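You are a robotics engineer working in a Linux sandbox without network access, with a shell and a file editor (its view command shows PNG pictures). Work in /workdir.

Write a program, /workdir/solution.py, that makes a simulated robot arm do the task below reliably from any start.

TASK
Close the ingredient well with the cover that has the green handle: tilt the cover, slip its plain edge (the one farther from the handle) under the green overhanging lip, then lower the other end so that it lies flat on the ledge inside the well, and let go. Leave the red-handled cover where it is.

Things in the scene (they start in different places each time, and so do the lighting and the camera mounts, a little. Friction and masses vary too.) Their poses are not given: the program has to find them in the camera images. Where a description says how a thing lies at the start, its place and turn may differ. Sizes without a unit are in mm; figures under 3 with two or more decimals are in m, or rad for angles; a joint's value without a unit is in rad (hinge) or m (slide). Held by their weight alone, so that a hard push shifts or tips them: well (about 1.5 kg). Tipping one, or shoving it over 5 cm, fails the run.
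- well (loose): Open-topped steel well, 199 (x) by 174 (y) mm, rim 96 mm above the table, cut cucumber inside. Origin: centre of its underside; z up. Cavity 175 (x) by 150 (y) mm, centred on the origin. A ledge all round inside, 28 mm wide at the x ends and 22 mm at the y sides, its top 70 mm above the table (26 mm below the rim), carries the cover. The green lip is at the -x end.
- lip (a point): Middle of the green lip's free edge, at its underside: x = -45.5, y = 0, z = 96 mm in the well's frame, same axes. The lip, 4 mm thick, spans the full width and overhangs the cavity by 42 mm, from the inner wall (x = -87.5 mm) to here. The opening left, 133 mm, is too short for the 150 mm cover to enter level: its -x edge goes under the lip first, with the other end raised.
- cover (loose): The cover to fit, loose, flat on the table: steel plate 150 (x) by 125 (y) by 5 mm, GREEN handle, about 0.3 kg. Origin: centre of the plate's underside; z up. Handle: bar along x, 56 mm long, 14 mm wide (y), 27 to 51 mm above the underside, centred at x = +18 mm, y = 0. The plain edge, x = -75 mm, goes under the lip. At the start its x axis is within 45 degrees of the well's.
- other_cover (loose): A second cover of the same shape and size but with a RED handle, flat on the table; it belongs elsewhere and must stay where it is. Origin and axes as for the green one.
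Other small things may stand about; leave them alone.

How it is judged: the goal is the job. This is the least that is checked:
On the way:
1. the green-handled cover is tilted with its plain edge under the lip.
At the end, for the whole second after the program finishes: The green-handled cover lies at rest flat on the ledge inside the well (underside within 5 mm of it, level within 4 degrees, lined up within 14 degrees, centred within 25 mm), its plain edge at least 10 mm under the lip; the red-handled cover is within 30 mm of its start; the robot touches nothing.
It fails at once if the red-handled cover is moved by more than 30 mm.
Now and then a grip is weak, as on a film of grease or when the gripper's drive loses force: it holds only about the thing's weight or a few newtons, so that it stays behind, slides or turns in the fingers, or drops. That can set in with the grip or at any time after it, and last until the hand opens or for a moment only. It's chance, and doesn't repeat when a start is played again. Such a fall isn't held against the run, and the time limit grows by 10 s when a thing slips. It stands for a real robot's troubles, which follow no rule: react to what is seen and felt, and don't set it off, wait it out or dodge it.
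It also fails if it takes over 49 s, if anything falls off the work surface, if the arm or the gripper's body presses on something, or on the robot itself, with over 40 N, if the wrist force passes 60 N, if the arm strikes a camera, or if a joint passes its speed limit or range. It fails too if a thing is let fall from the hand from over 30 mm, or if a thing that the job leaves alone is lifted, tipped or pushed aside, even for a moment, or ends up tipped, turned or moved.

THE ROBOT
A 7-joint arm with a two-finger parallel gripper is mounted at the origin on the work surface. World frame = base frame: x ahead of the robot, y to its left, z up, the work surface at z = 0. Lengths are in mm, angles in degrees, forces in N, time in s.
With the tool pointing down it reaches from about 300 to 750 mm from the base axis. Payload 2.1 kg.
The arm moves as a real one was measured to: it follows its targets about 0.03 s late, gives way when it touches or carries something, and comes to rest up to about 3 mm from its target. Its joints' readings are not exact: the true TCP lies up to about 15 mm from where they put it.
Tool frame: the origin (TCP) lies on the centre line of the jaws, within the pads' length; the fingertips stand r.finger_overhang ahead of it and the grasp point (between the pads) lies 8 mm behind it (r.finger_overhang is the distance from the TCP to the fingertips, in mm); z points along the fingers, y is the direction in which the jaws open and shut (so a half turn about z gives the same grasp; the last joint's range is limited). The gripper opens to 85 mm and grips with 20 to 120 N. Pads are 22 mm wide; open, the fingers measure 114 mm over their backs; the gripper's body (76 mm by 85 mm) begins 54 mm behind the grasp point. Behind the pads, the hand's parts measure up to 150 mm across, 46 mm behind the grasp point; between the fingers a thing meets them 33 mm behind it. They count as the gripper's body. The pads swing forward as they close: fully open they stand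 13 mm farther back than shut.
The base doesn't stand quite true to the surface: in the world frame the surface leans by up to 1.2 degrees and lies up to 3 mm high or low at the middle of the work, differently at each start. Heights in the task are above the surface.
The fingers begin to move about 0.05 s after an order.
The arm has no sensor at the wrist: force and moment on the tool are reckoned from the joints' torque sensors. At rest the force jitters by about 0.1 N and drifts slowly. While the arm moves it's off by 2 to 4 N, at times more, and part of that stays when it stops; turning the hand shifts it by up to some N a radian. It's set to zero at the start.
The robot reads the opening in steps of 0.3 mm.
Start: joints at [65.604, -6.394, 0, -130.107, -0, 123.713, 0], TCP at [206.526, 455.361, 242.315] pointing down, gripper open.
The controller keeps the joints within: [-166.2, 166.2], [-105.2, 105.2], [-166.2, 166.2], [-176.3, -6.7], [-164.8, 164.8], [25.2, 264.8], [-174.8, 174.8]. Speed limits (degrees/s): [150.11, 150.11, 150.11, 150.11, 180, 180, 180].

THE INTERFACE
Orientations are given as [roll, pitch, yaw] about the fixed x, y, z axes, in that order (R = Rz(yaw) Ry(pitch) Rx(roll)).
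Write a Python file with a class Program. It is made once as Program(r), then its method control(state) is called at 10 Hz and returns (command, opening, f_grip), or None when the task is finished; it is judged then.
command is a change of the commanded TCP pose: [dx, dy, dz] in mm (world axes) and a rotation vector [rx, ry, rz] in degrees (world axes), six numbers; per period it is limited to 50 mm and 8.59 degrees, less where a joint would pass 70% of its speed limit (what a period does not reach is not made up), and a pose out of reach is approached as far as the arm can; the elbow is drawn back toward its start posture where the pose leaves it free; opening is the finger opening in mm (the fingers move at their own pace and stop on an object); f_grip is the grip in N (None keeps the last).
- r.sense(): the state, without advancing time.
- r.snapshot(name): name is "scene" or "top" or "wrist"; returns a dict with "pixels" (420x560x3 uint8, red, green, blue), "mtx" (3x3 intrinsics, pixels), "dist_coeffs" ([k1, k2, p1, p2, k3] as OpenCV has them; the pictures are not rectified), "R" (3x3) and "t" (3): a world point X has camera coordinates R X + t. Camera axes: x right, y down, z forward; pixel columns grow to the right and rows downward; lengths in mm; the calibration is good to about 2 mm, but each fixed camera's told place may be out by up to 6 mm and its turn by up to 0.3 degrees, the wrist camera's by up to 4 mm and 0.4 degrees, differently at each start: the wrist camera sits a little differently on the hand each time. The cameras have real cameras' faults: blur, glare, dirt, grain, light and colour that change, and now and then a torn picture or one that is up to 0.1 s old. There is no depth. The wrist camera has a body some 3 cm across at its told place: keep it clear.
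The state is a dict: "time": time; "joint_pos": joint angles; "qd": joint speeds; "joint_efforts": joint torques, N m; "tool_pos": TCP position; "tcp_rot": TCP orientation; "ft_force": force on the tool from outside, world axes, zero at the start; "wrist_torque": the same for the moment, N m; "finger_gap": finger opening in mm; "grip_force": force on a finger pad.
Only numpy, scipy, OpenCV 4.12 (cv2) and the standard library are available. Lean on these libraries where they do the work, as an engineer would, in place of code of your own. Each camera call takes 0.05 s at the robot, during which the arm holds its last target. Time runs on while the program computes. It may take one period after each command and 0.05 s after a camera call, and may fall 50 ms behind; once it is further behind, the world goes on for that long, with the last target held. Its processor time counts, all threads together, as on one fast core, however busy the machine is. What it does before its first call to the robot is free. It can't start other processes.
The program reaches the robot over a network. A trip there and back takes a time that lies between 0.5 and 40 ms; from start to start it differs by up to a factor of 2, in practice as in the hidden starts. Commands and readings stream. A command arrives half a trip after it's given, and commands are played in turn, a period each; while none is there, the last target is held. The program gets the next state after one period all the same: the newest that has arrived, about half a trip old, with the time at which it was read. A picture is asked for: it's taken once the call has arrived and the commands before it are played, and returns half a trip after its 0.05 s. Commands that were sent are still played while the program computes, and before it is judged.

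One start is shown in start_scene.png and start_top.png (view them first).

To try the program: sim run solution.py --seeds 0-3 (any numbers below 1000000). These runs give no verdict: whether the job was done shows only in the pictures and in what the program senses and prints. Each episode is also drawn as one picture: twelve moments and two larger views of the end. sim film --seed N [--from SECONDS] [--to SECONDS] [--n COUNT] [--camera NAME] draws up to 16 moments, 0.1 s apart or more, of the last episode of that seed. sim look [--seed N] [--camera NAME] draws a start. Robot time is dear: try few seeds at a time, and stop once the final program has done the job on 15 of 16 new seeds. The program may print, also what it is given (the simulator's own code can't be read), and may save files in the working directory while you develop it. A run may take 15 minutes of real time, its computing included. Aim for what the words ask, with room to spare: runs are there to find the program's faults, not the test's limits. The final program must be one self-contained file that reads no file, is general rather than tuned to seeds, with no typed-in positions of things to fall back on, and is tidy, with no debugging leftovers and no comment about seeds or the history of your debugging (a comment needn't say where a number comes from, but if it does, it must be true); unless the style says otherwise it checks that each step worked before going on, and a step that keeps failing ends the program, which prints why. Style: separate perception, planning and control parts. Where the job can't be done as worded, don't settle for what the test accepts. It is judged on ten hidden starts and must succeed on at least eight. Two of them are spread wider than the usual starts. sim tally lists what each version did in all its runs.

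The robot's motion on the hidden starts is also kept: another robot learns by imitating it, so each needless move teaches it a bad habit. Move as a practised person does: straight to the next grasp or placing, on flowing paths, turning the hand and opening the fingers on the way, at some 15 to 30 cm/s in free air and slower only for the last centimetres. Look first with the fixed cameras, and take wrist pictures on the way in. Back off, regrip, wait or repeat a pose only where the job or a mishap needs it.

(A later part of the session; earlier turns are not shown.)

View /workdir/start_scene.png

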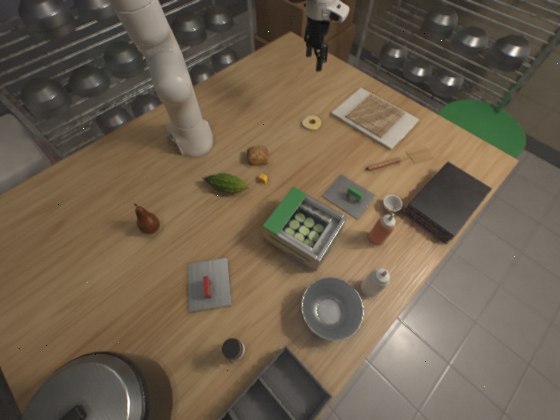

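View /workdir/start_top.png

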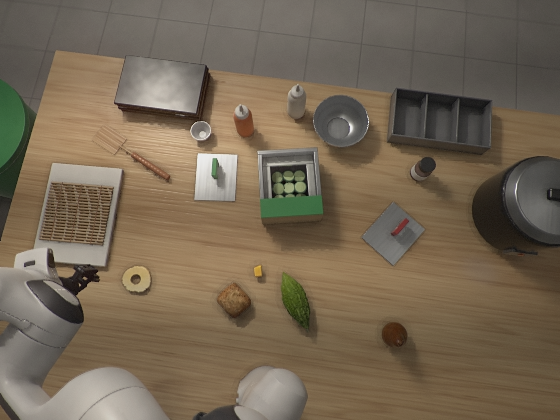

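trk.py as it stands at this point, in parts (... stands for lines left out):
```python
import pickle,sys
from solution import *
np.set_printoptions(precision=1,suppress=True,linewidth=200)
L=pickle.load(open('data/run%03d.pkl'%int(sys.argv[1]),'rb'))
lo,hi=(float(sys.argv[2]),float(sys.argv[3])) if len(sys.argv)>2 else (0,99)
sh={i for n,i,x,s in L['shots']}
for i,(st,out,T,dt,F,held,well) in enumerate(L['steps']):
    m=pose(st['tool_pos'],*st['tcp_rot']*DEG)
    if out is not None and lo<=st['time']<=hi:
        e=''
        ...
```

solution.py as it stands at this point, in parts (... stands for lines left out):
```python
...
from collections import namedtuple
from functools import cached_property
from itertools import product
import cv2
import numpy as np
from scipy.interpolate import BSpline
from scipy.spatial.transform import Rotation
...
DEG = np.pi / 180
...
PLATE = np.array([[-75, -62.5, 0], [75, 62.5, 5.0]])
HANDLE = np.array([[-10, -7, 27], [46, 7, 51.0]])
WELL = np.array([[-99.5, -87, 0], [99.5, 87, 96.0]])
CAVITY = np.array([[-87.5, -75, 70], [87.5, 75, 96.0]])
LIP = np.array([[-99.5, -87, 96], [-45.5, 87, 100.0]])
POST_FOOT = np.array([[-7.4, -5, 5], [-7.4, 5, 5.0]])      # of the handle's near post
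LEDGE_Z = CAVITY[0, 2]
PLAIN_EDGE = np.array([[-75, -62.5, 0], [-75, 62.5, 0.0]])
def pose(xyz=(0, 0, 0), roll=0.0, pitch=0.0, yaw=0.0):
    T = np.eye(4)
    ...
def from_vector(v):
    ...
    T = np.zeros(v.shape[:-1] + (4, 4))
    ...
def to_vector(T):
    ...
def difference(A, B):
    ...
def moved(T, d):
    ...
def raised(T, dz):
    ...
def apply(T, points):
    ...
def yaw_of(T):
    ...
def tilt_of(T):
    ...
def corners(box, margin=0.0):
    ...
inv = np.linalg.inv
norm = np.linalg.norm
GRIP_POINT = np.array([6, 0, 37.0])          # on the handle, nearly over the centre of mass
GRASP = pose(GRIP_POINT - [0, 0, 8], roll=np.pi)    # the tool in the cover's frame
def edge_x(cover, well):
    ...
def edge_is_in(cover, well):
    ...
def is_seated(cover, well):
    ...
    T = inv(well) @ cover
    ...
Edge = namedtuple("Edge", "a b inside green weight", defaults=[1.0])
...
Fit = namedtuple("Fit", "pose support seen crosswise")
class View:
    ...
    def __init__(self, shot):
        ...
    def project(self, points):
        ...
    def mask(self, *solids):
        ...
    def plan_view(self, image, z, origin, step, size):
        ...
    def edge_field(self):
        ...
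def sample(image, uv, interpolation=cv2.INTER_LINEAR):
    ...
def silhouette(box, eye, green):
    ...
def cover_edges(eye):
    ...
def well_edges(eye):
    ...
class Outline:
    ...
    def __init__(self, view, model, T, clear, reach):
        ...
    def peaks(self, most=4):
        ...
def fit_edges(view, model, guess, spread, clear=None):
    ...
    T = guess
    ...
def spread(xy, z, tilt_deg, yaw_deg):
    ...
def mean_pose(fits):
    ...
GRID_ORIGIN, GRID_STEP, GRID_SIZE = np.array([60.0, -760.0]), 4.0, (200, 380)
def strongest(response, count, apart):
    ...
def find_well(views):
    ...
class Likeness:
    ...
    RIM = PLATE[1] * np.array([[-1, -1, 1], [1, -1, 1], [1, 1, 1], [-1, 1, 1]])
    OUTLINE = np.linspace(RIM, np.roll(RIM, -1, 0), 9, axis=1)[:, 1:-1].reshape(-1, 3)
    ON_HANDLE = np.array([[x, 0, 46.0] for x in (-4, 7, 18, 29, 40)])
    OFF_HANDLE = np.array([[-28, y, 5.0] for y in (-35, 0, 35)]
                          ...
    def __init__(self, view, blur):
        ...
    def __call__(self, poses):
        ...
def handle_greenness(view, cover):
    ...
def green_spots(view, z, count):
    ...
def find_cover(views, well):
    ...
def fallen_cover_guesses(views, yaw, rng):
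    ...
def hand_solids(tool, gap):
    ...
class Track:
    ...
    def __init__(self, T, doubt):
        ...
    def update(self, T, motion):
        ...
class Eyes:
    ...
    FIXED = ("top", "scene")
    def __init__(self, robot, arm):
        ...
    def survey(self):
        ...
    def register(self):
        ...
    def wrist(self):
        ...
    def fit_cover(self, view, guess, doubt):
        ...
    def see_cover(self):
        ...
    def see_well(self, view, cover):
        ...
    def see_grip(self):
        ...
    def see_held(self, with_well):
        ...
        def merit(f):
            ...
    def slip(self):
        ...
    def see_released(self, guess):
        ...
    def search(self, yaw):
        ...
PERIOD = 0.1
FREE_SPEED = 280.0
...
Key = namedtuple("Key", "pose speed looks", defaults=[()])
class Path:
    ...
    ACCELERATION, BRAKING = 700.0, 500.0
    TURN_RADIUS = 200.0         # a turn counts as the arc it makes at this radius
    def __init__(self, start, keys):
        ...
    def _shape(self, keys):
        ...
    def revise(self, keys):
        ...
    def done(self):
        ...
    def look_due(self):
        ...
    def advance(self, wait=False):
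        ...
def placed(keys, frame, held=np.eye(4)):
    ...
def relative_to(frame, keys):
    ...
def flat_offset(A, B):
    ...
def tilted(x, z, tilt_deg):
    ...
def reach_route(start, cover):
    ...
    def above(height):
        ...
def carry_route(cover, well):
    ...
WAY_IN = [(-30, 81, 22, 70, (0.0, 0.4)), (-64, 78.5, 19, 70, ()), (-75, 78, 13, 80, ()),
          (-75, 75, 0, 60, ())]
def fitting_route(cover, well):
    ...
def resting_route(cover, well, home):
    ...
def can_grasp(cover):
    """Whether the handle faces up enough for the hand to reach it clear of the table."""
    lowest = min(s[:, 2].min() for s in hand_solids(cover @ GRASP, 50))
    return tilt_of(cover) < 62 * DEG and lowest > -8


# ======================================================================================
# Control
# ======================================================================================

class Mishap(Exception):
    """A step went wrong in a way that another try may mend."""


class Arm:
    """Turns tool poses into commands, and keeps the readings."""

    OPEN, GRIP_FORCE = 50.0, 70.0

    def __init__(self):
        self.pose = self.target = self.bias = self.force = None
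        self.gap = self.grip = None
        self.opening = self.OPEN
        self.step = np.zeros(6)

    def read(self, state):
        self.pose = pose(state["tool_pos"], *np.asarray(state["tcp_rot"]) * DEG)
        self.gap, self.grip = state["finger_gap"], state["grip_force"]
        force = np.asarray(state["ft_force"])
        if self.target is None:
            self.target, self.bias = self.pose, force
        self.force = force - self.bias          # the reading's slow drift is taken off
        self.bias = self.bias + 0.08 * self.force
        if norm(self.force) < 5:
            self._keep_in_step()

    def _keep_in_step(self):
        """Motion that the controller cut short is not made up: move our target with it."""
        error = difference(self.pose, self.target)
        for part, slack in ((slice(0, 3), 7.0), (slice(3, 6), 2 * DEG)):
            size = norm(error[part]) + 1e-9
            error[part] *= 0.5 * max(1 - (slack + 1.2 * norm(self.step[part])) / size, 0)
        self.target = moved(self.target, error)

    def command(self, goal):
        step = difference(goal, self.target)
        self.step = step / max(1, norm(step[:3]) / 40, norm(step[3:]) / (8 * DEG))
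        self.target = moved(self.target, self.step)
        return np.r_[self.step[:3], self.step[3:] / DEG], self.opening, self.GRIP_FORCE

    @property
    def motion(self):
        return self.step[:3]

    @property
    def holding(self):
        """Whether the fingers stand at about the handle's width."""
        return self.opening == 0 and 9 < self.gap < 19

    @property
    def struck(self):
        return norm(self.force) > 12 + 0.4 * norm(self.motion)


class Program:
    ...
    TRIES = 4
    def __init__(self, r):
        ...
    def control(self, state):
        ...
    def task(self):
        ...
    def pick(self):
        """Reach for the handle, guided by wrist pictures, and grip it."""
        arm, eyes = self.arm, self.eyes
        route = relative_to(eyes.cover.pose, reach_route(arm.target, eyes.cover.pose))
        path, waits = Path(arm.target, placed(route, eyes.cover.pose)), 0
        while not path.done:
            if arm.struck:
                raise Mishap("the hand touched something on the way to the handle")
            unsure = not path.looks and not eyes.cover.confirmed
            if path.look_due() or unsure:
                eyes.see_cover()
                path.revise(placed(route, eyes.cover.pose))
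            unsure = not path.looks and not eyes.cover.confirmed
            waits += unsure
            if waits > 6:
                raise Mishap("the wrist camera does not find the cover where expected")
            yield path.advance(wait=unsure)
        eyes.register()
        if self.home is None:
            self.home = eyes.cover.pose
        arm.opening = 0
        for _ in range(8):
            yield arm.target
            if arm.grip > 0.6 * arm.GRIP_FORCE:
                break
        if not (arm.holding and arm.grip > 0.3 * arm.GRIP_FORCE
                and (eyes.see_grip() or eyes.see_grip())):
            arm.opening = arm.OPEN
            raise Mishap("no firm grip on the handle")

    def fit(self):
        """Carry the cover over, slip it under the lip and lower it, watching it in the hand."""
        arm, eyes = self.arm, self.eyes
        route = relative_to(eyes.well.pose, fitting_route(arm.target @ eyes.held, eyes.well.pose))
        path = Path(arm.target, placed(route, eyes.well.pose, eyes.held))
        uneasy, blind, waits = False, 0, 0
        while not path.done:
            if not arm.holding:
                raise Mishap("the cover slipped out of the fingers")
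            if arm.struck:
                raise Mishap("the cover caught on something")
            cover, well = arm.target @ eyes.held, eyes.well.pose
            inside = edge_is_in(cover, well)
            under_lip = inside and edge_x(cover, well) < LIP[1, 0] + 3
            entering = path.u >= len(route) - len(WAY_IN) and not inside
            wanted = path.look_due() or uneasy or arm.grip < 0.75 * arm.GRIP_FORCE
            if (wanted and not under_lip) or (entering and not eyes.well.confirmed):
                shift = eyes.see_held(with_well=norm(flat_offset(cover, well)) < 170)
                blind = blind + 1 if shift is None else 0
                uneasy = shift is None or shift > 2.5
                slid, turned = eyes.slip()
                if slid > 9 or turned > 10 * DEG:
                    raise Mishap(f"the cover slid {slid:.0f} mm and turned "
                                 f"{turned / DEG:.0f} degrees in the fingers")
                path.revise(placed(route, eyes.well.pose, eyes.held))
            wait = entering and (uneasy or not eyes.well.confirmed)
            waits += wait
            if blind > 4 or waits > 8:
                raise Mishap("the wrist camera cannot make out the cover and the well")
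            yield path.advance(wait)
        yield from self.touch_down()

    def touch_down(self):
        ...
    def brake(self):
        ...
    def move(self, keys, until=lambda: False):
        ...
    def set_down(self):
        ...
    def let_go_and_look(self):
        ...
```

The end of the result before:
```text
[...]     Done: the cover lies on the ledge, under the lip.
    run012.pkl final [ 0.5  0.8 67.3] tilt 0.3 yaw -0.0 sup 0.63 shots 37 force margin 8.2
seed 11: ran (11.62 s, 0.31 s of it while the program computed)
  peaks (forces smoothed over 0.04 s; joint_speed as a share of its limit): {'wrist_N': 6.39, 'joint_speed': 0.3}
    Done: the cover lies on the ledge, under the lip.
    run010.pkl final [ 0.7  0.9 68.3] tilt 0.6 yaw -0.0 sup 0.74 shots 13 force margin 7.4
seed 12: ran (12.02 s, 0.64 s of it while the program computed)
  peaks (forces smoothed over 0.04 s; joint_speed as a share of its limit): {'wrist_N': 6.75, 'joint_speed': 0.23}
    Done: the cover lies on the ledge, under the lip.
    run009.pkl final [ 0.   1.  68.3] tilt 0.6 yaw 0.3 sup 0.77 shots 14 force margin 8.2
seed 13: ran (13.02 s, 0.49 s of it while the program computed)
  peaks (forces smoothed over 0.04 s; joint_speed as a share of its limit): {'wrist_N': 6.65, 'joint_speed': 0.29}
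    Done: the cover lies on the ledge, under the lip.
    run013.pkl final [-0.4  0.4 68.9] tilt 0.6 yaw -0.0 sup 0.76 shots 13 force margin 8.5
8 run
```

```bash
cd /workdir; python3 trk.py 12 4.5 16 | cut -c1-150; python3 trk.py 11 3.3 9 | cut -c1-150; python3 show.py 11 3 10; ls pics | grep film
```

View /workdir/pics/s.png

```text
 4.53   [ 397.  -364.7  114.6] cmd [ -0.1  -0.6 -12.3] F [ 0.  -0.5  1.7] gap 50.1 0 cpu 1 
 4.62 * [ 396.2 -365.9   96.4] cmd [ -0.1  -0.7 -11.7] F [-1.1  0.4 -1.8] gap 50.1 0 cpu 32 
 4.79   [ 398.5 -365.4   84.9] cmd [ -0.1  -0.4 -10.5] F [-1.   0.3  0.5] gap 50.1 0 cpu 0 
 4.89   [ 397.8 -365.9   78.4] cmd [-0.1 -0.2 -9.4] F [ 0.2 -0.7  1.5] gap 50.1 0 cpu 0 
 4.99   [ 395.8 -367.4   64.9] cmd [-0.1 -0.2 -8.4] F [-1.1 -2.7 -0.8] gap 50.1 0 cpu 0 
 5.09   [ 396.5 -366.9   53.5] cmd [-0.1 -0.1 -7.7] F [-0.2  0.4 -0.5] gap 50.1 0 cpu 0 
 5.19   [ 397.4 -366.1   47.1] cmd [-0.1 -0.1 -7. ] F [-0.5 -0.4 -1.8] gap 50.1 0 cpu 0 
 5.29   [ 396.7 -366.8   41.4] cmd [-0.  -0.1 -4.2] F [ 0.1 -0.1  0.4] gap 50.1 0 cpu 0 
 5.39   [ 396.2 -367.3   35. ] cmd [-0.  -0.  -0.9] F [ 0.4 -0.8 -0.5] gap 50.1 0 cpu 0 
 5.49   [ 397.1 -366.9   31.5] cmd [0. 0. 0.] F [-0.3  0.4 -0. ] gap 50.1 0 cpu 0 
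 5.59   [ 398.  -367.3   31.7] cmd [0. 0. 0.] F [-0.9  0.   0.7] gap 45.4 0 cpu 0 
 5.69   [ 398.  -367.9   32.2] cmd [0. 0. 0.] F [-1.8 -0.6  1.1] gap 30.5 0 cpu 0 
 5.79   [ 397.8 -367.7   32.2] cmd [0. 0. 0.] F [-1.8  0.   2.9] gap 15.4 1 cpu 0 
 5.89 * [ 398.1 -367.6   32.4] cmd [0. 0. 7.] F [ 0.7 -0.1 -3.7] gap 13.2 69 cpu 40 edge [-148.9 -434.2   -0.3] tilt 0.3
 6.05   [ 398.1 -368.    33.5] cmd [ 0.1  0.2 14. ] F [ 1.3  1.  -5.7] gap 13.2 69 cpu 0 edge [-148.8 -434.7    0.8] tilt 0.4
 6.15   [ 399.  -368.4   42.1] cmd [ 0.5  0.8 21. ] F [ 1.9 -1.2 -5.6] gap 13.2 69 cpu 1 edge [-147.7 -435.     9.4] tilt 0.5
 6.25 * [ 400.5 -367.8   62.3] cmd [ 1.   1.7 21.9] F [ 0.4 -0.3 -5.3] gap 13.4 49 cpu 39 edge [-146.1 -434.    29.1] tilt 0.5
 6.42 * [ 400.  -365.6   88.6] cmd [ 1.7  3.  21.7] F [ 0.5 -0.8 -4.8] gap 13.4 48 cpu 38 edge [-147.2 -431.9   55.2] tilt 0.3
 6.58 * [ 400.6 -364.1  104.6] cmd [ 2.8  5.  21.2] F [ 0.2 -1.  -5.4] gap 13.4 48 cpu 37 edge [-147.  -430.4   71.5] tilt 0.4
 6.74 * [ 403.1 -359.5  129.8] cmd [ 5.1  8.9 20. ] F [-1.4 -0.5 -3.1] gap 13.4 48 cpu 43 edge [-145.5 -425.3   96.5] tilt 0.3
 6.91 * [ 406.7 -352.8  148.7] cmd [ 9.7 17.  12.7] F [-0.6 -2.3 -2.6] gap 13.4 48 cpu 34 edge [-143.5 -418.   115.5] tilt 0.3
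 7.08 * [ 414.4 -339.8  166.5] cmd [11.8 21.2  5.5] F [-1.3 -3.4 -2.2] gap 13.4 48 cpu 33 edge [-138.8 -403.5  133.2] tilt 0.3
 7.24 * [ 426.5 -319.5  175. ] cmd [12.1 22.2  4.1] F [-1.1 -2.6 -0.1] gap 13.4 48 cpu 52 edge [-131.8 -380.   141.4] tilt 0.5
 7.41 * [ 437.7 -297.7  178.1] cmd [12.3 22.8  3.4] F [-1.5 -3.3 -0.7] gap 13.4 48 cpu 40 edge [-126.1 -354.1  142.9] tilt 1.5
 7.58 * [ 449.6 -275.1  182.5] cmd [11.9 22.1  2.9] F [-1.9 -3.6 -1.3] gap 13.4 48 cpu 41 edge [-119.9 -326.7  145.1] tilt 3.1
 7.74 * [ 461.9 -252.3  185.2] cmd [11.6 21.5  2.5] F [ 0.4 -2.9 -2.3] gap 13.4 48 cpu 36 edge [-113.3 -298.6  145.4] tilt 4.8
 7.91 * [ 473.4 -230.8  187.8] cmd [11.4 21.   2.1] F [-1.6 -0.9  0. ] gap 13.4 48 cpu 43 edge [-106.9 -271.8  145.7] tilt 6.5
 8.07 * [ 484.9 -209.3  190.1] cmd [11.1 20.6  1.8] F [-0.4 -1.7 -1. ] gap 13.4 48 cpu 39 edge [-100.5 -245.   146. ] tilt 8.1
 8.24 * [ 496.  -188.6  191.8] cmd [10.8 20.2  1.7] F [-0.6 -0.2 -0.7] gap 13.4 48 cpu 54 edge [ -94.  -218.9  145.8] tilt 9.5
 8.40 * [ 507.2 -167.9  193.7] cmd [10.3 21.   2.1] F [-0.5 -0.9 -1.2] gap 13.4 48 cpu 53 edge [ -86.8 -193.6  144.5] tilt 11.1
 8.57 * [ 517.5 -147.1  195.2] cmd [11.3 20.7  0.5] F [ 1.1 -2.7 -0.3] gap 13.4 48 cpu 45 edge [ -81.4 -169.2  144.8] tilt 13.4
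 8.72 * [ 527.6 -125.9  197.1] cmd [10.6 20.5  1.1] F [ 1.1 -1.2  0.4] gap 13.4 48 cpu 48 edge [ -74.9 -144.6  144.3] tilt 14.8
 8.89 * [ 537.9 -104.9  198.5] cmd [10.3 19.9  0.8] F [ 0.3 -2.2  0.1] gap 13.4 48 cpu 75 edge [ -68.5 -119.4  144.1] tilt 15.9
 9.05 * [547.8 -85.1 198.9] cmd [10.1 18.1  0.6] F [ 0.6 -1.  -0.5] gap 13.4 48 cpu 52 edge [-63.5 -94.2 142.4] tilt 17.1
 9.22 * [557.4 -65.5 199.3] cmd [ 8.6 16.2  1.8] F [ 1.1 -1.2 -0.7] gap 13.4 48 cpu 53 edge [-55.9 -70.8 137.5] tilt 18.0
 9.38 * [567.3 -49.4 200.3] cmd [ 7.9 15.1 -2. ] F [ 0.9 -0.9 -1. ] gap 13.4 48 cpu 47 edge [-48.6 -52.9 140. ] tilt 18.9
 9.54 * [574.7 -33.6 201.1] cmd [ 5.8 11.6 -4.5] F [-0.8 -0.9  0.2] gap 13.4 48 cpu 54 edge [-43.1 -34.9 140.5] tilt 19.6
 9.71 * [581.9 -20.4 196.8] cmd [ 3.9  8.  -6.3] F [0.8 0.3 2.5] gap 13.4 48 cpu 52 edge [-38.5 -20.7 136.2] tilt 19.7
 9.88 * [586.8 -11.1 191.3] cmd [ 2.3  5.2 -7.8] F [-0.5  0.3  1.9] gap 13.4 48 cpu 47 edge [-35.1 -11.3 130.1] tilt 20.0
10.04 * [589.5  -4.7 184.2] cmd [ 0.7  2.2 -8.5] F [1.2 1.5 0.5] gap 13.4 48 cpu 48 edge [-33.5  -4.7 122.4] tilt 20.3
10.21 * [591.4  -0.9 175.9] cmd [-0.4  0.4 -8.4] F [1.8 2.9 1.3] gap 13.4 48 cpu 44 edge [-32.   -0.6 113.7] tilt 20.7
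10.38 * [591.9  -0.4 167.5] cmd [-1.3  0.4 -7.7] F [1.8 3.  2. ] gap 13.4 48 cpu 50 edge [-31.5  -0.1 105. ] tilt 20.9
10.54 * [590.8  -0.2 159.3] cmd [-2.5  0.7 -6.8] F [2.2 2.  0.3] gap 13.4 48 cpu 50 edge [-32.4  -0.3  96.4] tilt 21.2
10.71 * [588.9   0.4 152.1] cmd [-4.3  1.  -5.3] F [3.8 0.6 2.2] gap 13.4 48 cpu 48 edge [-34.4  -0.2  89.4] tilt 21.0
10.88 * [585.7   1.4 146.2] cmd [-6.2  1.4 -3.1] F [1.9 0.5 1.9] gap 13.4 48 cpu 61 edge [-37.4   0.1  83.7] tilt 20.6
11.04   [580.8   2.5 141.3] cmd [-6.5  1.4 -1.4] F [ 0.9  0.3 -1. ] gap 13.4 48 cpu 0 edge [-42.6   0.2  79.2] tilt 20.4
11.14   [575.1   3.6 138.1] cmd [-5.9  1.2 -1.6] F [3.9 3.  0.4] gap 13.4 48 cpu 0 edge [-48.9  -0.   76.6] tilt 19.9
11.24   [568.    5.2 136.8] cmd [-4.8  1.  -2. ] F [-0.2  1.2 -1.3] gap 13.4 48 cpu 0 edge [-56.8   0.3  75.9] tilt 19.3
11.34   [561.9   5.8 135.8] cmd [-2.9  0.6 -2.4] F [ 1.5  1.4 -0.9] gap 13.4 48 cpu 0 edge [-64.   -0.3  76.3] tilt 18.2
11.44   [557.3   6.1 133.7] cmd [-0.7  0.1 -2.8] F [ 0.8  0.2 -0.5] gap 13.4 48 cpu 0 edge [-70.   -0.9  76. ] tilt 16.6
11.54   [554.6   6.4 131.8] cmd [ 0.3 -0.1 -3. ] F [ 0.9  1.2 -1. ] gap 13.4 48 cpu 1 edge [-74.3  -1.2  76.4] tilt 14.8
11.64   [555.    6.6 129.3] cmd [ 0.7 -0.1 -3.1] F [-0.   2.2  1.6] gap 13.4 48 cpu 0 edge [-75.6  -0.9  76.4] tilt 12.8
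11.74   [556.3   6.5 125.6] cmd [ 0.9 -0.2 -3.1] F [0.3 0.3 0.2] gap 13.4 48 cpu 0 edge [-76.   -0.8  75.4] tilt 10.7
11.84   [557.2   6.5 122.1] cmd [ 1.  -0.2 -2.9] F [-1.1 -0.4  1.5] gap 13.4 48 cpu 0 edge [-76.7  -0.6  74.5] tilt 8.7
11.94   [558.2   6.7 119.3] cmd [ 1.  -0.2 -2.8] F [-0.5  0.6 -0.6] gap 13.4 48 cpu 0 edge [-77.1  -0.2  74.3] tilt 6.8
12.04   [559.3   6.6 116.8] cmd [ 1.  -0.2 -2.7] F [0.8 1.1 0.3] gap 13.4 48 cpu 0 edge [-77.2  -0.   74.2] tilt 5.0
12.14   [560.3   6.5 114. ] cmd [ 1.  -0.2 -2.6] F [-1.9  1.6  0.1] gap 13.4 48 cpu 0 edge [-77.2   0.   73.8] tilt 3.3
12.24   [561.5   6.3 111.2] cmd [ 0.5 -0.1 -1.1] F [-0.  -0.6  0.4] gap 13.4 48 cpu 1 edge [-77.    0.1  73.3] tilt 1.6
12.34   [563.3   6.  109.3] cmd [ 0.2 -0.  -0.4] F [ 1.4  0.2 -0.1] gap 13.4 48 cpu 0 edge [-75.8   0.2  73.1] tilt 0.5
12.44   [564.4   5.6 109. ] cmd [ 0.  0. -2.] F [ 0.8 -0.6  1.4] gap 13.4 48 cpu 0 edge [-74.9   0.1  73.2] tilt 0.2
12.54   [563.9   5.6 108.6] cmd [ 0.  0. -2.] F [-0.8  1.   1. ] gap 13.4 48 cpu 0 edge [-75.4  -0.1  73. ] tilt 0.1
12.64   [563.3   5.8 107. ] cmd [ 0.  0. -2.] F [-0.1  0.  -0.3] gap 13.4 48 cpu 0 edge [-76.1  -0.   71.5] tilt 0.2
12.74   [563.4   5.9 104.5] cmd [ 0.  0. -2.] F [-0.4  0.9  2.8] gap 13.4 48 cpu 0 edge [-76.    0.1  69.1] tilt 0.2
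12.84   [564.    5.8 103.8] cmd [0. 0. 0.] F [-0.2 -0.2  4.2] gap 13.4 48 cpu 0 edge [-75.3   0.2  68.3] tilt 0.1
12.94   [564.    5.8 103.7] cmd [0. 0. 0.] F [0.6 0.2 3.1] gap 18.2 0 cpu 1 edge [-75.4   0.2  68.1] tilt 0.1
13.04   [564.    5.8 103.2] cmd [0.1 0.  7. ] F [-0.4 -0.1  2.3] gap 33.0 0 cpu 1 edge [-75.4   0.1  67.6] tilt 0.1
13.14   [564.8   5.8 104.4] cmd [ 0.2  0.  14. ] F [-0.5  2.   1. ] gap 47.9 0 cpu 0 edge [-74.6   0.3  68.6] tilt 0.2
13.24   [566.1   5.7 113.5] cmd [ 0.3  0.  20. ] F [ 0.7  0.9 -2.3] gap 50.1 0 cpu 0 edge [-73.1   0.5  77.5] tilt 0.3
13.34   [566.7   5.7 133.5] cmd [ 0.3  0.  18.6] F [ 0.7  0.3 -2. ] gap 50.1 0 cpu 0 edge [-72.4   0.6  97.4] tilt 0.4
13.44   [566.5   5.8 157.5] cmd [ 0.2  0.  12.9] F [0.2 0.6 1.4] gap 50.1 0 cpu 0 edge [-72.5   0.7 121.3] tilt 0.4
13.54   [565.8   6.  174.4] cmd [0.1 0.  8.1] F [-0.2  0.1  2.6] gap 50.1 0 cpu 0 edge [-73.3   0.7 138.4] tilt 0.3
13.64   [565.9   5.9 181.9] cmd [0. 0. 3.] F [-0.3 -0.6 -0.3] gap 50.1 0 cpu 1 edge [-73.3   0.7 146. ] tilt 0.3
13.74   [566.3   5.8 185. ] cmd [0.  0.  1.8] F [ 0.3  0.1 -0.2] gap 50.1 0 cpu 0 edge [-72.8   0.7 149.1] tilt 0.2
 3.38   [408.6 340.4  42.1] cmd [-0.  -0.  -3.7] F [ 0.2 -3.   0.1] gap 50.1 0 cpu 0 
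 3.48   [408.6 339.9  35.6] cmd [-0.  -0.  -0.9] F [ 0.2 -1.7 -1.3] gap 50.1 0 cpu 0 
 3.58   [408.6 340.2  32.4] cmd [0. 0. 0.] F [ 0.9 -0.4 -0.1] gap 50.1 0 cpu 0 
 3.68   [409.2 341.1  33. ] cmd [0. 0. 0.] F [-0.8 -0.8 -0.6] gap 45.4 0 cpu 0 
 3.78   [409.5 341.5  33.3] cmd [0. 0. 0.] F [ 0.1 -2.1 -1.3] gap 30.5 0 cpu 0 
 3.88   [409.5 341.4  33.2] cmd [0. 0. 0.] F [ 0.8 -2.3 -1.4] gap 15.4 0 cpu 0 
 3.98 * [409.4 341.5  33.7] cmd [ 0. -0.  7.] F [ 0.4  0.2 -3.2] gap 13.2 70 cpu 28 edge [-100.6  425.8   -0.8] tilt 0.1
 4.15 * [409.3 341.4  34.4] cmd [ 0.1 -0.2 14. ] F [ 0.2  1.  -6.1] gap 13.7 26 cpu 36 edge [-100.5  425.7   -0. ] tilt 0.1
 4.32 * [410.1 342.   45.5] cmd [ 0.1 -0.9 21.7] F [-0.  -0.8 -3.4] gap 13.7 13 cpu 126 edge [-99.2 426.2   2.9] tilt 0.3
 4.55 * [409.9 341.5  61.9] cmd [ 0.1 -0.4 10.8] F [ 0.6 -1.1 -4.8] gap 13.2 18 cpu 149 edge [-99.8 425.7  -1.1] tilt 0.4
 4.79   [409.6 340.5  83.5] cmd [ 0.  -0.2  5.4] F [-0.9  1.   0. ] gap 0.0 0 cpu 0 edge [-100.3  424.9   20.4] tilt 0.4
 4.89   [410.2 340.4  87.5] cmd [0. 0. 0.] F [0.7 0.7 0.3] gap 0.0 0 cpu 0 edge [-99.5 424.7  24.3] tilt 0.3
 4.99   [410.  340.1  94.2] cmd [0. 0. 0.] F [-0.5 -0.6  0.8] gap 4.8 0 cpu 1 edge [-99.7 424.5  31. ] tilt 0.3
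 5.09   [409.4 339.6  94.5] cmd [0. 0. 0.] F [0.6 0.6 1.3] gap 19.6 0 cpu 0 edge [-100.6  424.    31.4] tilt 0.4
 5.19   [408.8 339.1  92.6] cmd [0.1 0.  7. ] F [-0.9 -0.1  0.5] gap 34.4 0 cpu 0 edge [-101.4  423.6   29.7] tilt 0.5
 5.29   [409.6 339.8  94.1] cmd [ 0.1  0.  12.6] F [-1.2 -0.6 -0.1] gap 49.0 0 cpu 0 edge [-100.3  424.2   30.9] tilt 0.3
 5.39   [410.6 340.6 103.3] cmd [0.  0.  2.1] F [ 1.1 -0.2 -3. ] gap 50.1 0 cpu 0 edge [-99.1 424.9  39.9] tilt 0.2
 5.49   [410.2 340.4 116.7] cmd [0.  0.  4.4] F [-0.4 -0.2  0.7] gap 50.1 0 cpu 0 edge [-99.5 424.7  53.4] tilt 0.3
 5.59 * [409.6 339.7 119.6] cmd [-0.2  0.7 -6.9] F [-0.5  0.9  0.7] gap 50.1 0 cpu 29 edge [-100.3  424.2   56.4] tilt 0.3
 5.76 * [409.  339.5 116.9] cmd [ -0.3   0.8 -11. ] F [ 2.5 -0.   2.5] gap 50.1 0 cpu 30 edge [-101.1  424.    53.9] tilt 0.5
 5.92   [408.6 340.6 106.6] cmd [ -0.3   0.6 -11. ] F [-0.4 -0.2  2.8] gap 50.1 0 cpu 0 edge [-101.2  425.    43.5] tilt 0.4
 6.03 * [408.1 341.   95.6] cmd [ -0.2   0.5 -11. ] F [0.6 0.6 2.3] gap 50.1 0 cpu 30 edge [-101.5  425.4   32.4] tilt 0.3
 6.19   [408.3 341.8  82.5] cmd [ -0.1   0.3 -10. ] F [0.1 0.2 0.8] gap 50.1 0 cpu 0 edge [-101.   426.2   19.1] tilt 0.2
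 6.29   [408.1 341.8  75.5] cmd [-0.1  0.2 -9. ] F [-1.8 -1.1  2.8] gap 50.1 0 cpu 1 edge [-101.2  426.2   12.1] tilt 0.2
 6.39   [407.7 341.7  63.3] cmd [-0.1  0.1 -8.3] F [-0.  -0.1  0.2] gap 50.1 0 cpu 0 edge [-101.6  426.1   -0. ] tilt 0.2
 6.49   [407.8 342.   52.9] cmd [-0.   0.1 -7.3] F [2.2 0.4 0.7] gap 50.1 0 cpu 1 edge [-101.4  426.3  -10.6] tilt 0.2
 6.59   [407.8 342.   46.4] cmd [-0.   0.  -6.7] F [-1.6  0.4  0.9] gap 50.1 0 cpu 0 edge [-101.3  426.3  -17.2] tilt 0.2
 6.69   [407.6 341.8  40.6] cmd [-0.  -0.  -3.3] F [ 0.8 -0.9 -0.7] gap 50.1 0 cpu 0 edge [-101.5  426.2  -22.9] tilt 0.2
 6.79   [407.5 341.7  34.7] cmd [-0.  -0.  -0.9] F [-0.5 -0.1  0.9] gap 50.1 0 cpu 0 edge [-101.7  426.1  -28.9] tilt 0.2
 6.89   [407.7 341.9  32.2] cmd [0. 0. 0.] F [-0.3 -1.4  0.3] gap 50.1 0 cpu 1 edge [-101.4  426.3  -31.5] tilt 0.2
 6.99   [408.3 342.6  32.7] cmd [0. 0. 0.] F [-1.6 -1.1  0.6] gap 45.4 0 cpu 0 edge [-100.5  426.9  -31. ] tilt 0.1
 7.09   [408.5 342.8  32.9] cmd [0. 0. 0.] F [-1.3 -1.1 -0.2] gap 30.5 0 cpu 0 edge [-100.3  427.2  -30.9] tilt 0.1
 7.19   [408.5 342.8  32.9] cmd [0. 0. 0.] F [-1.  -1.7 -0.5] gap 15.4 0 cpu 0 edge [-100.3  427.2  -30.9] tilt 0.1
 7.29 * [408.5 342.9  33.2] cmd [ 0. -0.  7.] F [ 0.   0.7 -3.6] gap 13.2 70 cpu 26 edge [-100.5  427.3   -1.1] tilt 0.1
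 7.46   [408.5 342.9  34. ] cmd [ 0.1 -0.2 14. ] F [ 0.4  0.4 -4.5] gap 13.2 70 cpu 1 edge [-100.6  427.3   -0.3] tilt 0.1
 7.56   [409.1 343.4  42.6] cmd [ 0.3 -0.9 21. ] F [ 0.7 -1.  -6. ] gap 13.2 70 cpu 0 edge [-99.8 427.7   8.2] tilt 0.2
 7.66 * [410.1 343.8  63.1] cmd [ 0.6 -1.9 21.9] F [-0.4  0.4 -4.2] gap 13.2 70 cpu 35 edge [-98.7 427.9  28.7] tilt 0.2
 7.83   [409.3 341.4  89.3] cmd [ 1.1 -3.2 21.7] F [ 0.4 -0.5 -5.2] gap 13.2 70 cpu 0 edge [-100.   425.7   55.2] tilt 0.1
 7.92   [410.3 339.6 103.7] cmd [ 1.8 -5.3 21.2] F [ 0.7  0.3 -4.2] gap 13.2 70 cpu 0 edge [-99.3 423.9  69.4] tilt 0.2
 8.03   [412.3 335.6 130.2] cmd [ 3.3 -9.6 20.1] F [ 0.1  0.1 -1.7] gap 13.2 70 cpu 0 edge [-98.  419.7  95.6] tilt 0.4
 8.12   [414.1 327.3 155.3] cmd [  6.2 -18.3  12.9] F [-0.6  1.   0.6] gap 13.2 70 cpu 0 edge [-97.7 411.2 120.8] tilt 0.3
 8.22   [418.8 313.1 170.9] cmd [  7.5 -23.5   5.4] F [0.5 3.8 1.1] gap 13.2 70 cpu 0 edge [-95.6 396.4 136.6] tilt 0.2
 8.32   [427.8 290.3 177.7] cmd [  7.8 -24.9   3.9] F [-1.5  1.3  0.8] gap 13.2 70 cpu 0 edge [-90.7 373.  143.1] tilt 0.4
 8.43   [436.8 262.9 179.9] cmd [  7.9 -25.8   3.3] F [-0.7  0.9 -1.6] gap 13.2 70 cpu 0 edge [-86.3 345.4 144.1] tilt 1.2
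 8.53   [444.1 237.5 183.1] cmd [  7.7 -25.4   2.7] F [-0.4  0.4 -3. ] gap 13.2 70 cpu 0 edge [-82.9 320.3 145.2] tilt 2.7
 8.62   [450.8 212.6 186.9] cmd [  7.5 -24.8   2.3] F [-0.7  1.9  0.4] gap 13.2 70 cpu 0 edge [-79.8 296.  146.9] tilt 4.2
 8.72   [458.4 187.1 189.5] cmd [  7.3 -24.4   2.1] F [ 0.   0.4 -0.4] gap 13.2 70 cpu 0 edge [-75.9 270.9 147.4] tilt 5.8
 8.82   [466.  162.2 191. ] cmd [  7.2 -23.8   1.8] F [ 0.9  1.1 -0.1] gap 13.2 70 cpu 1 edge [-71.9 246.5 146.7] tilt 7.4
 8.93   [473.  138.4 192.7] cmd [  7.1 -23.6   1.7] F [-0.7 -0.2 -1. ] gap 13.2 70 cpu 0 edge [-68.1 223.3 146.3] tilt 9.0
film_26_0.png
film_26_1.png
film_30_2.png
film_30_3.png
film_30_4.png
film_30_5.png
film_38_10.png
film_38_11.png
film_38_12.png
film_38_13.png
film_38_6.png
film_38_7.png
film_38_8.png
film_38_9.png
Traceback (most recent call last):
  File "/workdir/show.py", line 22, in <module>
    print('%.2f'%st['time'],n,name[:5],len(g),d*[1,1,1,57,57,57],'%.2f %d'%f[3][1:])
                                                                 ~~~~~~~~~^~~~~~~~~
TypeError: not all arguments converted during string formatting
```

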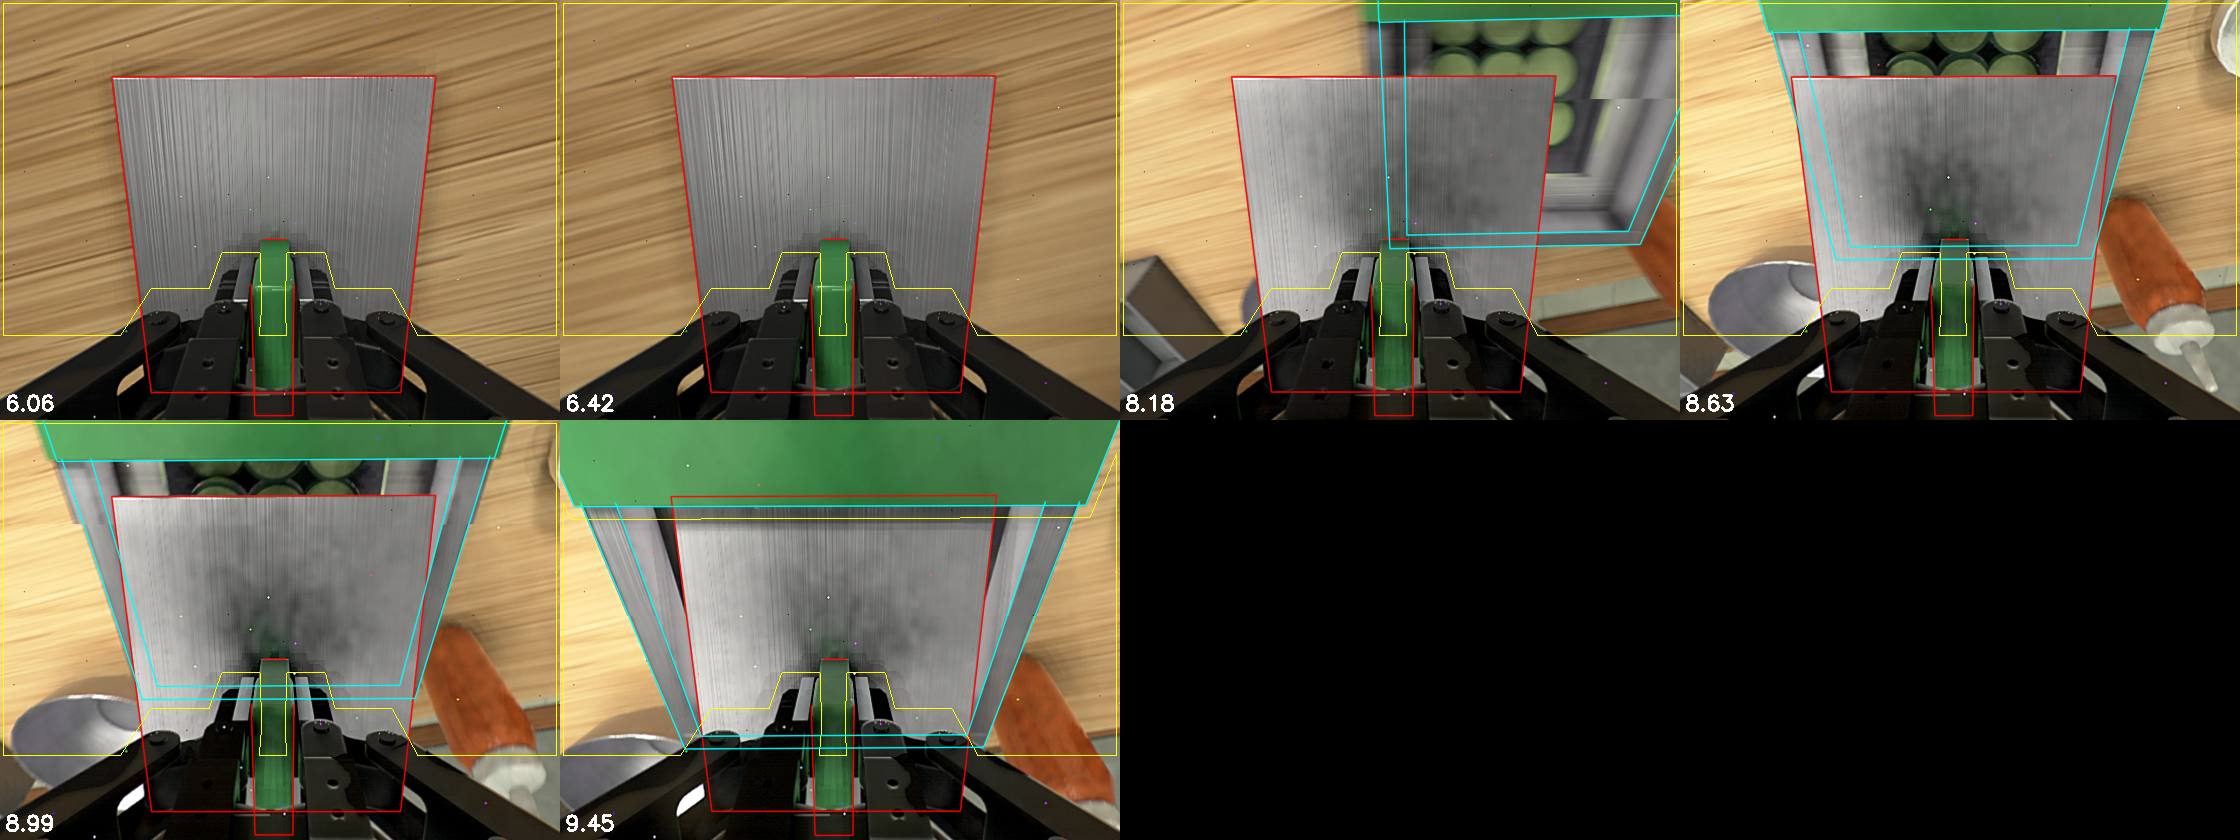

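```bash
cd /workdir; sed -i "s/'%.2f %d'%f\[3\]\[1:\]/'%.2f %d'%f[3][1:3]/" show.py; python3 - <<'E'
exec(open('ed.py').read())
rep("        self.gap = self.grip = None\n","        self.gap = self.grip = self.grip_change = 0.0\n")
rep('''        self.gap, self.grip = state''','''        self.grip_change = abs(state["grip_force"] - self.grip)
        self.gap, self.grip = state''')
rep('''    @property
    def struck''','''    @property
    def firm(self):
        return self.grip > 0.4 * self.GRIP_FORCE

    @property
    def struck''')
rep('''        if not (arm.holding and arm.grip > 0.3 * arm.GRIP_FORCE
                and (eyes.see_grip() or eyes.see_grip())):''','''        if not (arm.holding and arm.firm and (eyes.see_grip() or eyes.see_grip())):''')
rep("wanted = path.look_due() or uneasy or arm.grip < 0.75 * arm.GRIP_FORCE","felt = path.u > 0 and (arm.grip_change > 8 or not arm.firm)\n            wanted = path.look_due() or uneasy or felt")
rep("if slid > 9 or turned","if slid > (9 if arm.firm else 4) or turned")
save()
E
cat > mkdrop.sh <<'E'
# usage: mkdrop.sh name 'condition on ex,ey,ez (plain edge in the well frame)'
cat solution.py rec.py > $1.py
cat >> $1.py <<X
_Q = Program
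class Program(_Q):
    n = 0
    def tamper(s, st, out):
        e = s.eyes
        if s.n == 0 and s.arm.holding and e.held is not None:
            ex, ey, ez = apply(inv(e.well.pose) @ s.arm.pose @ e.held, PLAIN_EDGE).mean(0)
            if $2:
                s.n = 1; print('test drop at', st['time'], np.array([ex, ey, ez]))
        if 0 < s.n < 3:
            s.n += 1
            return out[0], 24, out[2]
        return out
X
E
i=14; for c in 'ez>120 and abs(ey)<230' 'ez>120 and abs(ey)<150' 'ez>120 and abs(ey)<115' 'ez>120 and abs(ey)<80' 'ez>120 and abs(ey)<35' 'ez<110 and abs(ey)<20'; do sh mkdrop.sh drop$i "$c"; sim run drop$i.py --seeds $i-$i | grep -v -e printed -e '^1 run'; i=$((i+1)); done
```

```text
seed 14: stopped at 7.40 s: the program stopped with an error, or used up its computing time (7.4 s, 0.42 s of it while the program computed)
  peaks (forces smoothed over 0.04 s; joint_speed as a share of its limit): {'wrist_N': 5.23, 'joint_speed': 0.41}
    Traceback (most recent call last):
      File "/workdir/drop14.py", line 1009, in control
        out = super().control(st)
      File "/workdir/drop14.py", line 832, in control
        goal = next(self.steps, None)
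      File "/workdir/drop14.py", line 852, in task
        if not (yield from self.let_go_and_look()):
                ^^^^^^^^^^^^^^^^^^^^^^^^^^^^^^^^^
      File "/workdir/drop14.py", line 978, in let_go_and_look
        if eyes.search(yaw_of(arm.target)):
           ~~~~~~~~~~~^^^^^^^^^^^^^^^^^^^^
      File "/workdir/drop14.py", line 596, in search
        guesses = fallen_cover_guesses(views, yaw, self.rng)
      File "/workdir/drop14.py", line 440, in fallen_cover_guesses
        jitter = from_vector(rng.normal(0, size, (20, 25, 6)) * spread(6, 9, 8, 6))
      File "/workdir/drop14.py", line 45, in from_vector
        T[..., :3, :3] = Rotation.from_rotvec(v[..., 3:]).as_matrix()
                         ~~~~~~~~~~~~~~~~~~~~^^^^^^^^^^^^
      File "scipy/spatial/transform/_rotation.pyx", line 1280, in scipy.spatial.transform._rotation.Rotation.from_rotvec
    ValueError: Expected `rot_vec` to have shape (3,) or (N, 3), got (20, 25, 3)
    test drop at 5.425 [-125.8  212.9  147.2]
    Mishap: the cover slid 6 mm and turned 1 degrees in the fingers.
seed 14 drawn, picture: /workdir/pics/film_39_14.png
seed 15: stopped at 7.12 s: the program stopped with an error, or used up its computing time (7.12 s, 0.45 s of it while the program computed)
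  peaks (forces smoothed over 0.04 s; joint_speed as a share of its limit): {'wrist_N': 6.49, 'joint_speed': 0.27}
    Traceback (most recent call last):
      File "/workdir/drop15.py", line 1009, in control
        out = super().control(st)
      File "/workdir/drop15.py", line 832, in control
        goal = next(self.steps, None)
      File "/workdir/drop15.py", line 852, in task
        if not (yield from self.let_go_and_look()):
                ^^^^^^^^^^^^^^^^^^^^^^^^^^^^^^^^^
      File "/workdir/drop15.py", line 978, in let_go_and_look
        if eyes.search(yaw_of(arm.target)):
           ~~~~~~~~~~~^^^^^^^^^^^^^^^^^^^^
      File "/workdir/drop15.py", line 596, in search
        guesses = fallen_cover_guesses(views, yaw, self.rng)
      File "/workdir/drop15.py", line 440, in fallen_cover_guesses
        jitter = from_vector(rng.normal(0, size, (20, 25, 6)) * spread(6, 9, 8, 6))
      File "/workdir/drop15.py", line 45, in from_vector
        T[..., :3, :3] = Rotation.from_rotvec(v[..., 3:]).as_matrix()
                         ~~~~~~~~~~~~~~~~~~~~^^^^^^^^^^^^
      File "scipy/spatial/transform/_rotation.pyx", line 1280, in scipy.spatial.transform._rotation.Rotation.from_rotvec
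    ValueError: Expected `rot_vec` to have shape (3,) or (N, 3), got (20, 25, 3)
    test drop at 5.1583 [-286.9  145.4  134. ]
    Mishap: the cover slid 5 mm and turned 1 degrees in the fingers.
seed 15 drawn, picture: /workdir/pics/film_40_15.png
seed 16: stopped at 13.34 s: the program stopped with an error, or used up its computing time (13.34 s, 0.59 s of it while the program computed)
  peaks (forces smoothed over 0.04 s; joint_speed as a share of its limit): {'wrist_N': 6.06, 'joint_speed': 0.55}
    Traceback (most recent call last):
      File "/workdir/drop16.py", line 1009, in control
        out = super().control(st)
      File "/workdir/drop16.py", line 832, in control
        goal = next(self.steps, None)
      File "/workdir/drop16.py", line 852, in task
        if not (yield from self.let_go_and_look()):
                ^^^^^^^^^^^^^^^^^^^^^^^^^^^^^^^^^
      File "/workdir/drop16.py", line 978, in let_go_and_look
        if eyes.search(yaw_of(arm.target)):
           ~~~~~~~~~~~^^^^^^^^^^^^^^^^^^^^
      File "/workdir/drop16.py", line 596, in search
        guesses = fallen_cover_guesses(views, yaw, self.rng)
      File "/workdir/drop16.py", line 440, in fallen_cover_guesses
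        jitter = from_vector(rng.normal(0, size, (20, 25, 6)) * spread(6, 9, 8, 6))
      File "/workdir/drop16.py", line 45, in from_vector
        T[..., :3, :3] = Rotation.from_rotvec(v[..., 3:]).as_matrix()
                         ~~~~~~~~~~~~~~~~~~~~^^^^^^^^^^^^
      File "scipy/spatial/transform/_rotation.pyx", line 1280, in scipy.spatial.transform._rotation.Rotation.from_rotvec
    ValueError: Expected `rot_vec` to have shape (3,) or (N, 3), got (20, 25, 3)
    Mishap: the cover slid 11 mm and turned 1 degrees in the fingers.
    test drop at 11.2083 [-107.1 -102.6  143.6]
    Mishap: the cover slipped out of the fingers.
seed 16 drawn, picture: /workdir/pics/film_41_16.png
seed 17: stopped at 7.67 s: the program stopped with an error, or used up its computing time (7.67 s, 0.39 s of it while the program computed)
  peaks (forces smoothed over 0.04 s; joint_speed as a share of its limit): {'wrist_N': 6.49, 'joint_speed': 0.53}
    Traceback (most recent call last):
      File "/workdir/drop17.py", line 1009, in control
        out = super().control(st)
      File "/workdir/drop17.py", line 832, in control
        goal = next(self.steps, None)
      File "/workdir/drop17.py", line 852, in task
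        if not (yield from self.let_go_and_look()):
                ^^^^^^^^^^^^^^^^^^^^^^^^^^^^^^^^^
      File "/workdir/drop17.py", line 978, in let_go_and_look
        if eyes.search(yaw_of(arm.target)):
           ~~~~~~~~~~~^^^^^^^^^^^^^^^^^^^^
      File "/workdir/drop17.py", line 596, in search
        guesses = fallen_cover_guesses(views, yaw, self.rng)
      File "/workdir/drop17.py", line 440, in fallen_cover_guesses
        jitter = from_vector(rng.normal(0, size, (20, 25, 6)) * spread(6, 9, 8, 6))
      File "/workdir/drop17.py", line 45, in from_vector
        T[..., :3, :3] = Rotation.from_rotvec(v[..., 3:]).as_matrix()
                         ~~~~~~~~~~~~~~~~~~~~^^^^^^^^^^^^
      File "scipy/spatial/transform/_rotation.pyx", line 1280, in scipy.spatial.transform._rotation.Rotation.from_rotvec
    ValueError: Expected `rot_vec` to have shape (3,) or (N, 3), got (20, 25, 3)
    test drop at 5.7917 [-85.3  70.6 143.6]
    Mishap: the cover slid 7 mm and turned 2 degrees in the fingers.
seed 17 drawn, picture: /workdir/pics/film_42_17.png
seed 18: stopped at 8.02 s: the program stopped with an error, or used up its computing time (8.02 s, 0.52 s of it while the program computed)
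  peaks (forces smoothed over 0.04 s; joint_speed as a share of its limit): {'wrist_N': 5.59, 'joint_speed': 0.49}
    Traceback (most recent call last):
      File "/workdir/drop18.py", line 1009, in control
        out = super().control(st)
      File "/workdir/drop18.py", line 832, in control
        goal = next(self.steps, None)
      File "/workdir/drop18.py", line 852, in task
        if not (yield from self.let_go_and_look()):
                ^^^^^^^^^^^^^^^^^^^^^^^^^^^^^^^^^
      File "/workdir/drop18.py", line 978, in let_go_and_look
        if eyes.search(yaw_of(arm.target)):
           ~~~~~~~~~~~^^^^^^^^^^^^^^^^^^^^
      File "/workdir/drop18.py", line 596, in search
        guesses = fallen_cover_guesses(views, yaw, self.rng)
      File "/workdir/drop18.py", line 440, in fallen_cover_guesses
        jitter = from_vector(rng.normal(0, size, (20, 25, 6)) * spread(6, 9, 8, 6))
      File "/workdir/drop18.py", line 45, in from_vector
        T[..., :3, :3] = Rotation.from_rotvec(v[..., 3:]).as_matrix()
                         ~~~~~~~~~~~~~~~~~~~~^^^^^^^^^^^^
      File "scipy/spatial/transform/_rotation.pyx", line 1280, in scipy.spatial.transform._rotation.Rotation.from_rotvec
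    ValueError: Expected `rot_vec` to have shape (3,) or (N, 3), got (20, 25, 3)
    test drop at 6.1667 [-46.8  31.6 141. ]
    Mishap: the cover slid 4 mm and turned 1 degrees in the fingers.
seed 18 drawn, picture: /workdir/pics/film_43_18.png
seed 19: stopped at 8.32 s: the program stopped with an error, or used up its computing time (8.32 s, 0.29 s of it while the program computed)
  peaks (forces smoothed over 0.04 s; joint_speed as a share of its limit): {'wrist_N': 5.04, 'joint_speed': 0.53}
    Traceback (most recent call last):
      File "/workdir/drop19.py", line 1009, in control
        out = super().control(st)
      File "/workdir/drop19.py", line 832, in control
        goal = next(self.steps, None)
      File "/workdir/drop19.py", line 852, in task
        if not (yield from self.let_go_and_look()):
                ^^^^^^^^^^^^^^^^^^^^^^^^^^^^^^^^^
      File "/workdir/drop19.py", line 978, in let_go_and_look
        if eyes.search(yaw_of(arm.target)):
           ~~~~~~~~~~~^^^^^^^^^^^^^^^^^^^^
      File "/workdir/drop19.py", line 596, in search
        guesses = fallen_cover_guesses(views, yaw, self.rng)
      File "/workdir/drop19.py", line 440, in fallen_cover_guesses
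        jitter = from_vector(rng.normal(0, size, (20, 25, 6)) * spread(6, 9, 8, 6))
      File "/workdir/drop19.py", line 45, in from_vector
        T[..., :3, :3] = Rotation.from_rotvec(v[..., 3:]).as_matrix()
                         ~~~~~~~~~~~~~~~~~~~~^^^^^^^^^^^^
      File "scipy/spatial/transform/_rotation.pyx", line 1280, in scipy.spatial.transform._rotation.Rotation.from_rotvec
    ValueError: Expected `rot_vec` to have shape (3,) or (N, 3), got (20, 25, 3)
    test drop at 6.6083 [-31.4  -2.  103.4]
    Mishap: the cover slid 10 mm and turned 8 degrees in the fingers.
seed 19 drawn, picture: /workdir/pics/film_44_19.png
```

```bash
cd /workdir; python3 - <<'E'
exec(open('ed.py').read())
rep("(20, 25, 6)) * spread(6, 9, 8, 6))","(500, 6)) * spread(6, 9, 8, 6)).reshape(20, 25, 4, 4)")
save()
E
wc -l solution.py
cat > ts.py <<'E'
import pickle,sys,time
from solution import *
np.set_printoptions(precision=1,suppress=True,linewidth=200)
mount=pose([ -75.907,-2.525,-131.486],*np.array([-17.124,-.0137,-90.0176])*DEG)
for r in range(6,14):
    L=pickle.load(open('data/run%03d.pkl'%r,'rb'))
    sh=dict(top=L['shots'][0][2],scene=L['shots'][1][2],wrist=L['shots'][3][2])
    class R:
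        def snapshot(s,n): return sh[n]
    arm=Arm(); arm.read(L['shots'][3][3]); e=Eyes(R(),arm); e.survey(); e.mount=mount; e.see_cover(); e.register(); true=e.cover.pose
    t=time.process_time(); ok=e.search(yaw_of(true)+.3)
    print(r,ok,difference(e.cover.pose,true)*[1,1,1,57,57,57],time.process_time()-t, can_grasp(e.cover.pose))
E
OMP_NUM_THREADS=1 OPENBLAS_NUM_THREADS=1 python3 ts.py
```

```text
980 solution.py
6 True [ 0.2  0.2  1.2  0.2 -1.8  0.5] 0.6619462089999999 True
7 True [ 0.1 -0.1 -0.2 -0.2 -0.4  0.2] 0.650377347 True
8 True [ 0.   0.2  0.1  0.2 -0.1  0.2] 0.6690821439999999 True
9 True [ 1.2  1.1 -5.1  0.2 -1.6  0.1] 0.9113469869999999 True
10 True [ 0.3  0.1 -0.1 -0.1 -0.6  0. ] 0.8832841550000001 True
11 True [-0.1  0.   0.3 -0.3  0.4  0.1] 0.8305184539999999 True
12 True [ 0.1 -0.   0.2 -0.2  0.7 -0. ] 0.8898558649999995 True
13 True [ 0.1 -0.   0.1 -0.1  0.3  0. ] 0.6733708589999985 True
```

```bash
cd /workdir; i=14; for c in 'ez>120 and abs(ey)<230' 'ez>120 and abs(ey)<150' 'ez>120 and abs(ey)<115' 'ez>120 and abs(ey)<80' 'ez>120 and abs(ey)<35' 'ez<110 and abs(ey)<20'; do sh mkdrop.sh drop$i "$c"; sim run drop$i.py --seeds $i-$i > out.txt; grep -v -e printed -e '^1 run' out.txt; grep -q Traceback out.txt && break; i=$((i+1)); done
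```

```text
seed 14: ran (24.44 s, 0.97 s of it while the program computed)
  peaks (forces smoothed over 0.04 s; joint_speed as a share of its limit): {'wrist_N': 8.45, 'joint_speed': 0.42}
    test drop at 5.55 [-126.2  214.2  147.2]
    Mishap: the cover slid 5 mm and turned 1 degrees in the fingers.
    Mishap: the cover caught on something.
    Done: the cover lies on the ledge, under the lip.
    run014.pkl final [ 6.3  5.1 68.7] tilt 4.7 yaw -1.3 sup 0.64 shots 28 force margin -24.4
seed 14 drawn, picture: /workdir/pics/film_45_14.png
seed 15: ran (17.42 s, 0.51 s of it while the program computed)
  peaks (forces smoothed over 0.04 s; joint_speed as a share of its limit): {'wrist_N': 7.15, 'joint_speed': 0.27}
    test drop at 5.0 [-287.4  145.8  133.2]
    Mishap: the cover slid 5 mm and turned 1 degrees in the fingers.
    Done: the cover lies on the ledge, under the lip.
    run015.pkl final [-1.1 -0.6 73. ] tilt 1.3 yaw -0.3 sup 0.73 shots 24 force margin 8.0
seed 15 drawn, picture: /workdir/pics/film_46_15.png
seed 16: ran (18.82 s, 1.18 s of it while the program computed)
  peaks (forces smoothed over 0.04 s; joint_speed as a share of its limit): {'wrist_N': 5.74, 'joint_speed': 0.53}
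    test drop at 7.8417 [-106.6 -101.4  143.5]
    Mishap: the cover slid 6 mm and turned 0 degrees in the fingers.
    Done: the cover lies on the ledge, under the lip.
    run016.pkl final [ 0.9  1.7 68.6] tilt 0.6 yaw -0.2 sup 0.76 shots 23 force margin 7.3
seed 16 drawn, picture: /workdir/pics/film_47_16.png
seed 17: ran (16.17 s, 0.52 s of it while the program computed)
  peaks (forces smoothed over 0.04 s; joint_speed as a share of its limit): {'wrist_N': 6.54, 'joint_speed': 0.53}
    test drop at 5.6333 [-85.4  70.6 143.6]
    Mishap: the cover slid 6 mm and turned 0 degrees in the fingers.
    Done: the cover lies on the ledge, under the lip.
    run017.pkl final [-0.2  0.3 68.4] tilt 3.7 yaw 0.0 sup 0.67 shots 23 force margin 8.3
seed 17 drawn, picture: /workdir/pics/film_48_17.png
seed 18: ran (19.82 s, 0.63 s of it while the program computed)
  peaks (forces smoothed over 0.04 s; joint_speed as a share of its limit): {'wrist_N': 23.34, 'joint_speed': 0.49}
    test drop at 5.975 [-47.   30.7 139.5]
    Mishap: the cover slid 6 mm and turned 0 degrees in the fingers.
    Mishap: the cover slid 18 mm and turned 2 degrees in the fingers.
    Done: the cover lies on the ledge, under the lip.
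    run018.pkl final [-0.1  0.8 67.6] tilt 2.6 yaw -0.0 sup 0.56 shots 26 force margin -9.7
seed 18 drawn, picture: /workdir/pics/film_49_18.png
seed 19: ran (15.61 s, 0.55 s of it while the program computed)
  peaks (forces smoothed over 0.04 s; joint_speed as a share of its limit): {'wrist_N': 5.73, 'joint_speed': 0.53}
    test drop at 6.5667 [-29.3  -2.9 102.2]
    Mishap: the cover slid 6 mm and turned 1 degrees in the fingers.
    Done: the cover lies on the ledge, under the lip.
    run019.pkl final [-1.1  0.2 68.4] tilt 3.8 yaw 0.1 sup 0.68 shots 22 force margin 6.9
seed 19 drawn, picture: /workdir/pics/film_50_19.png
```

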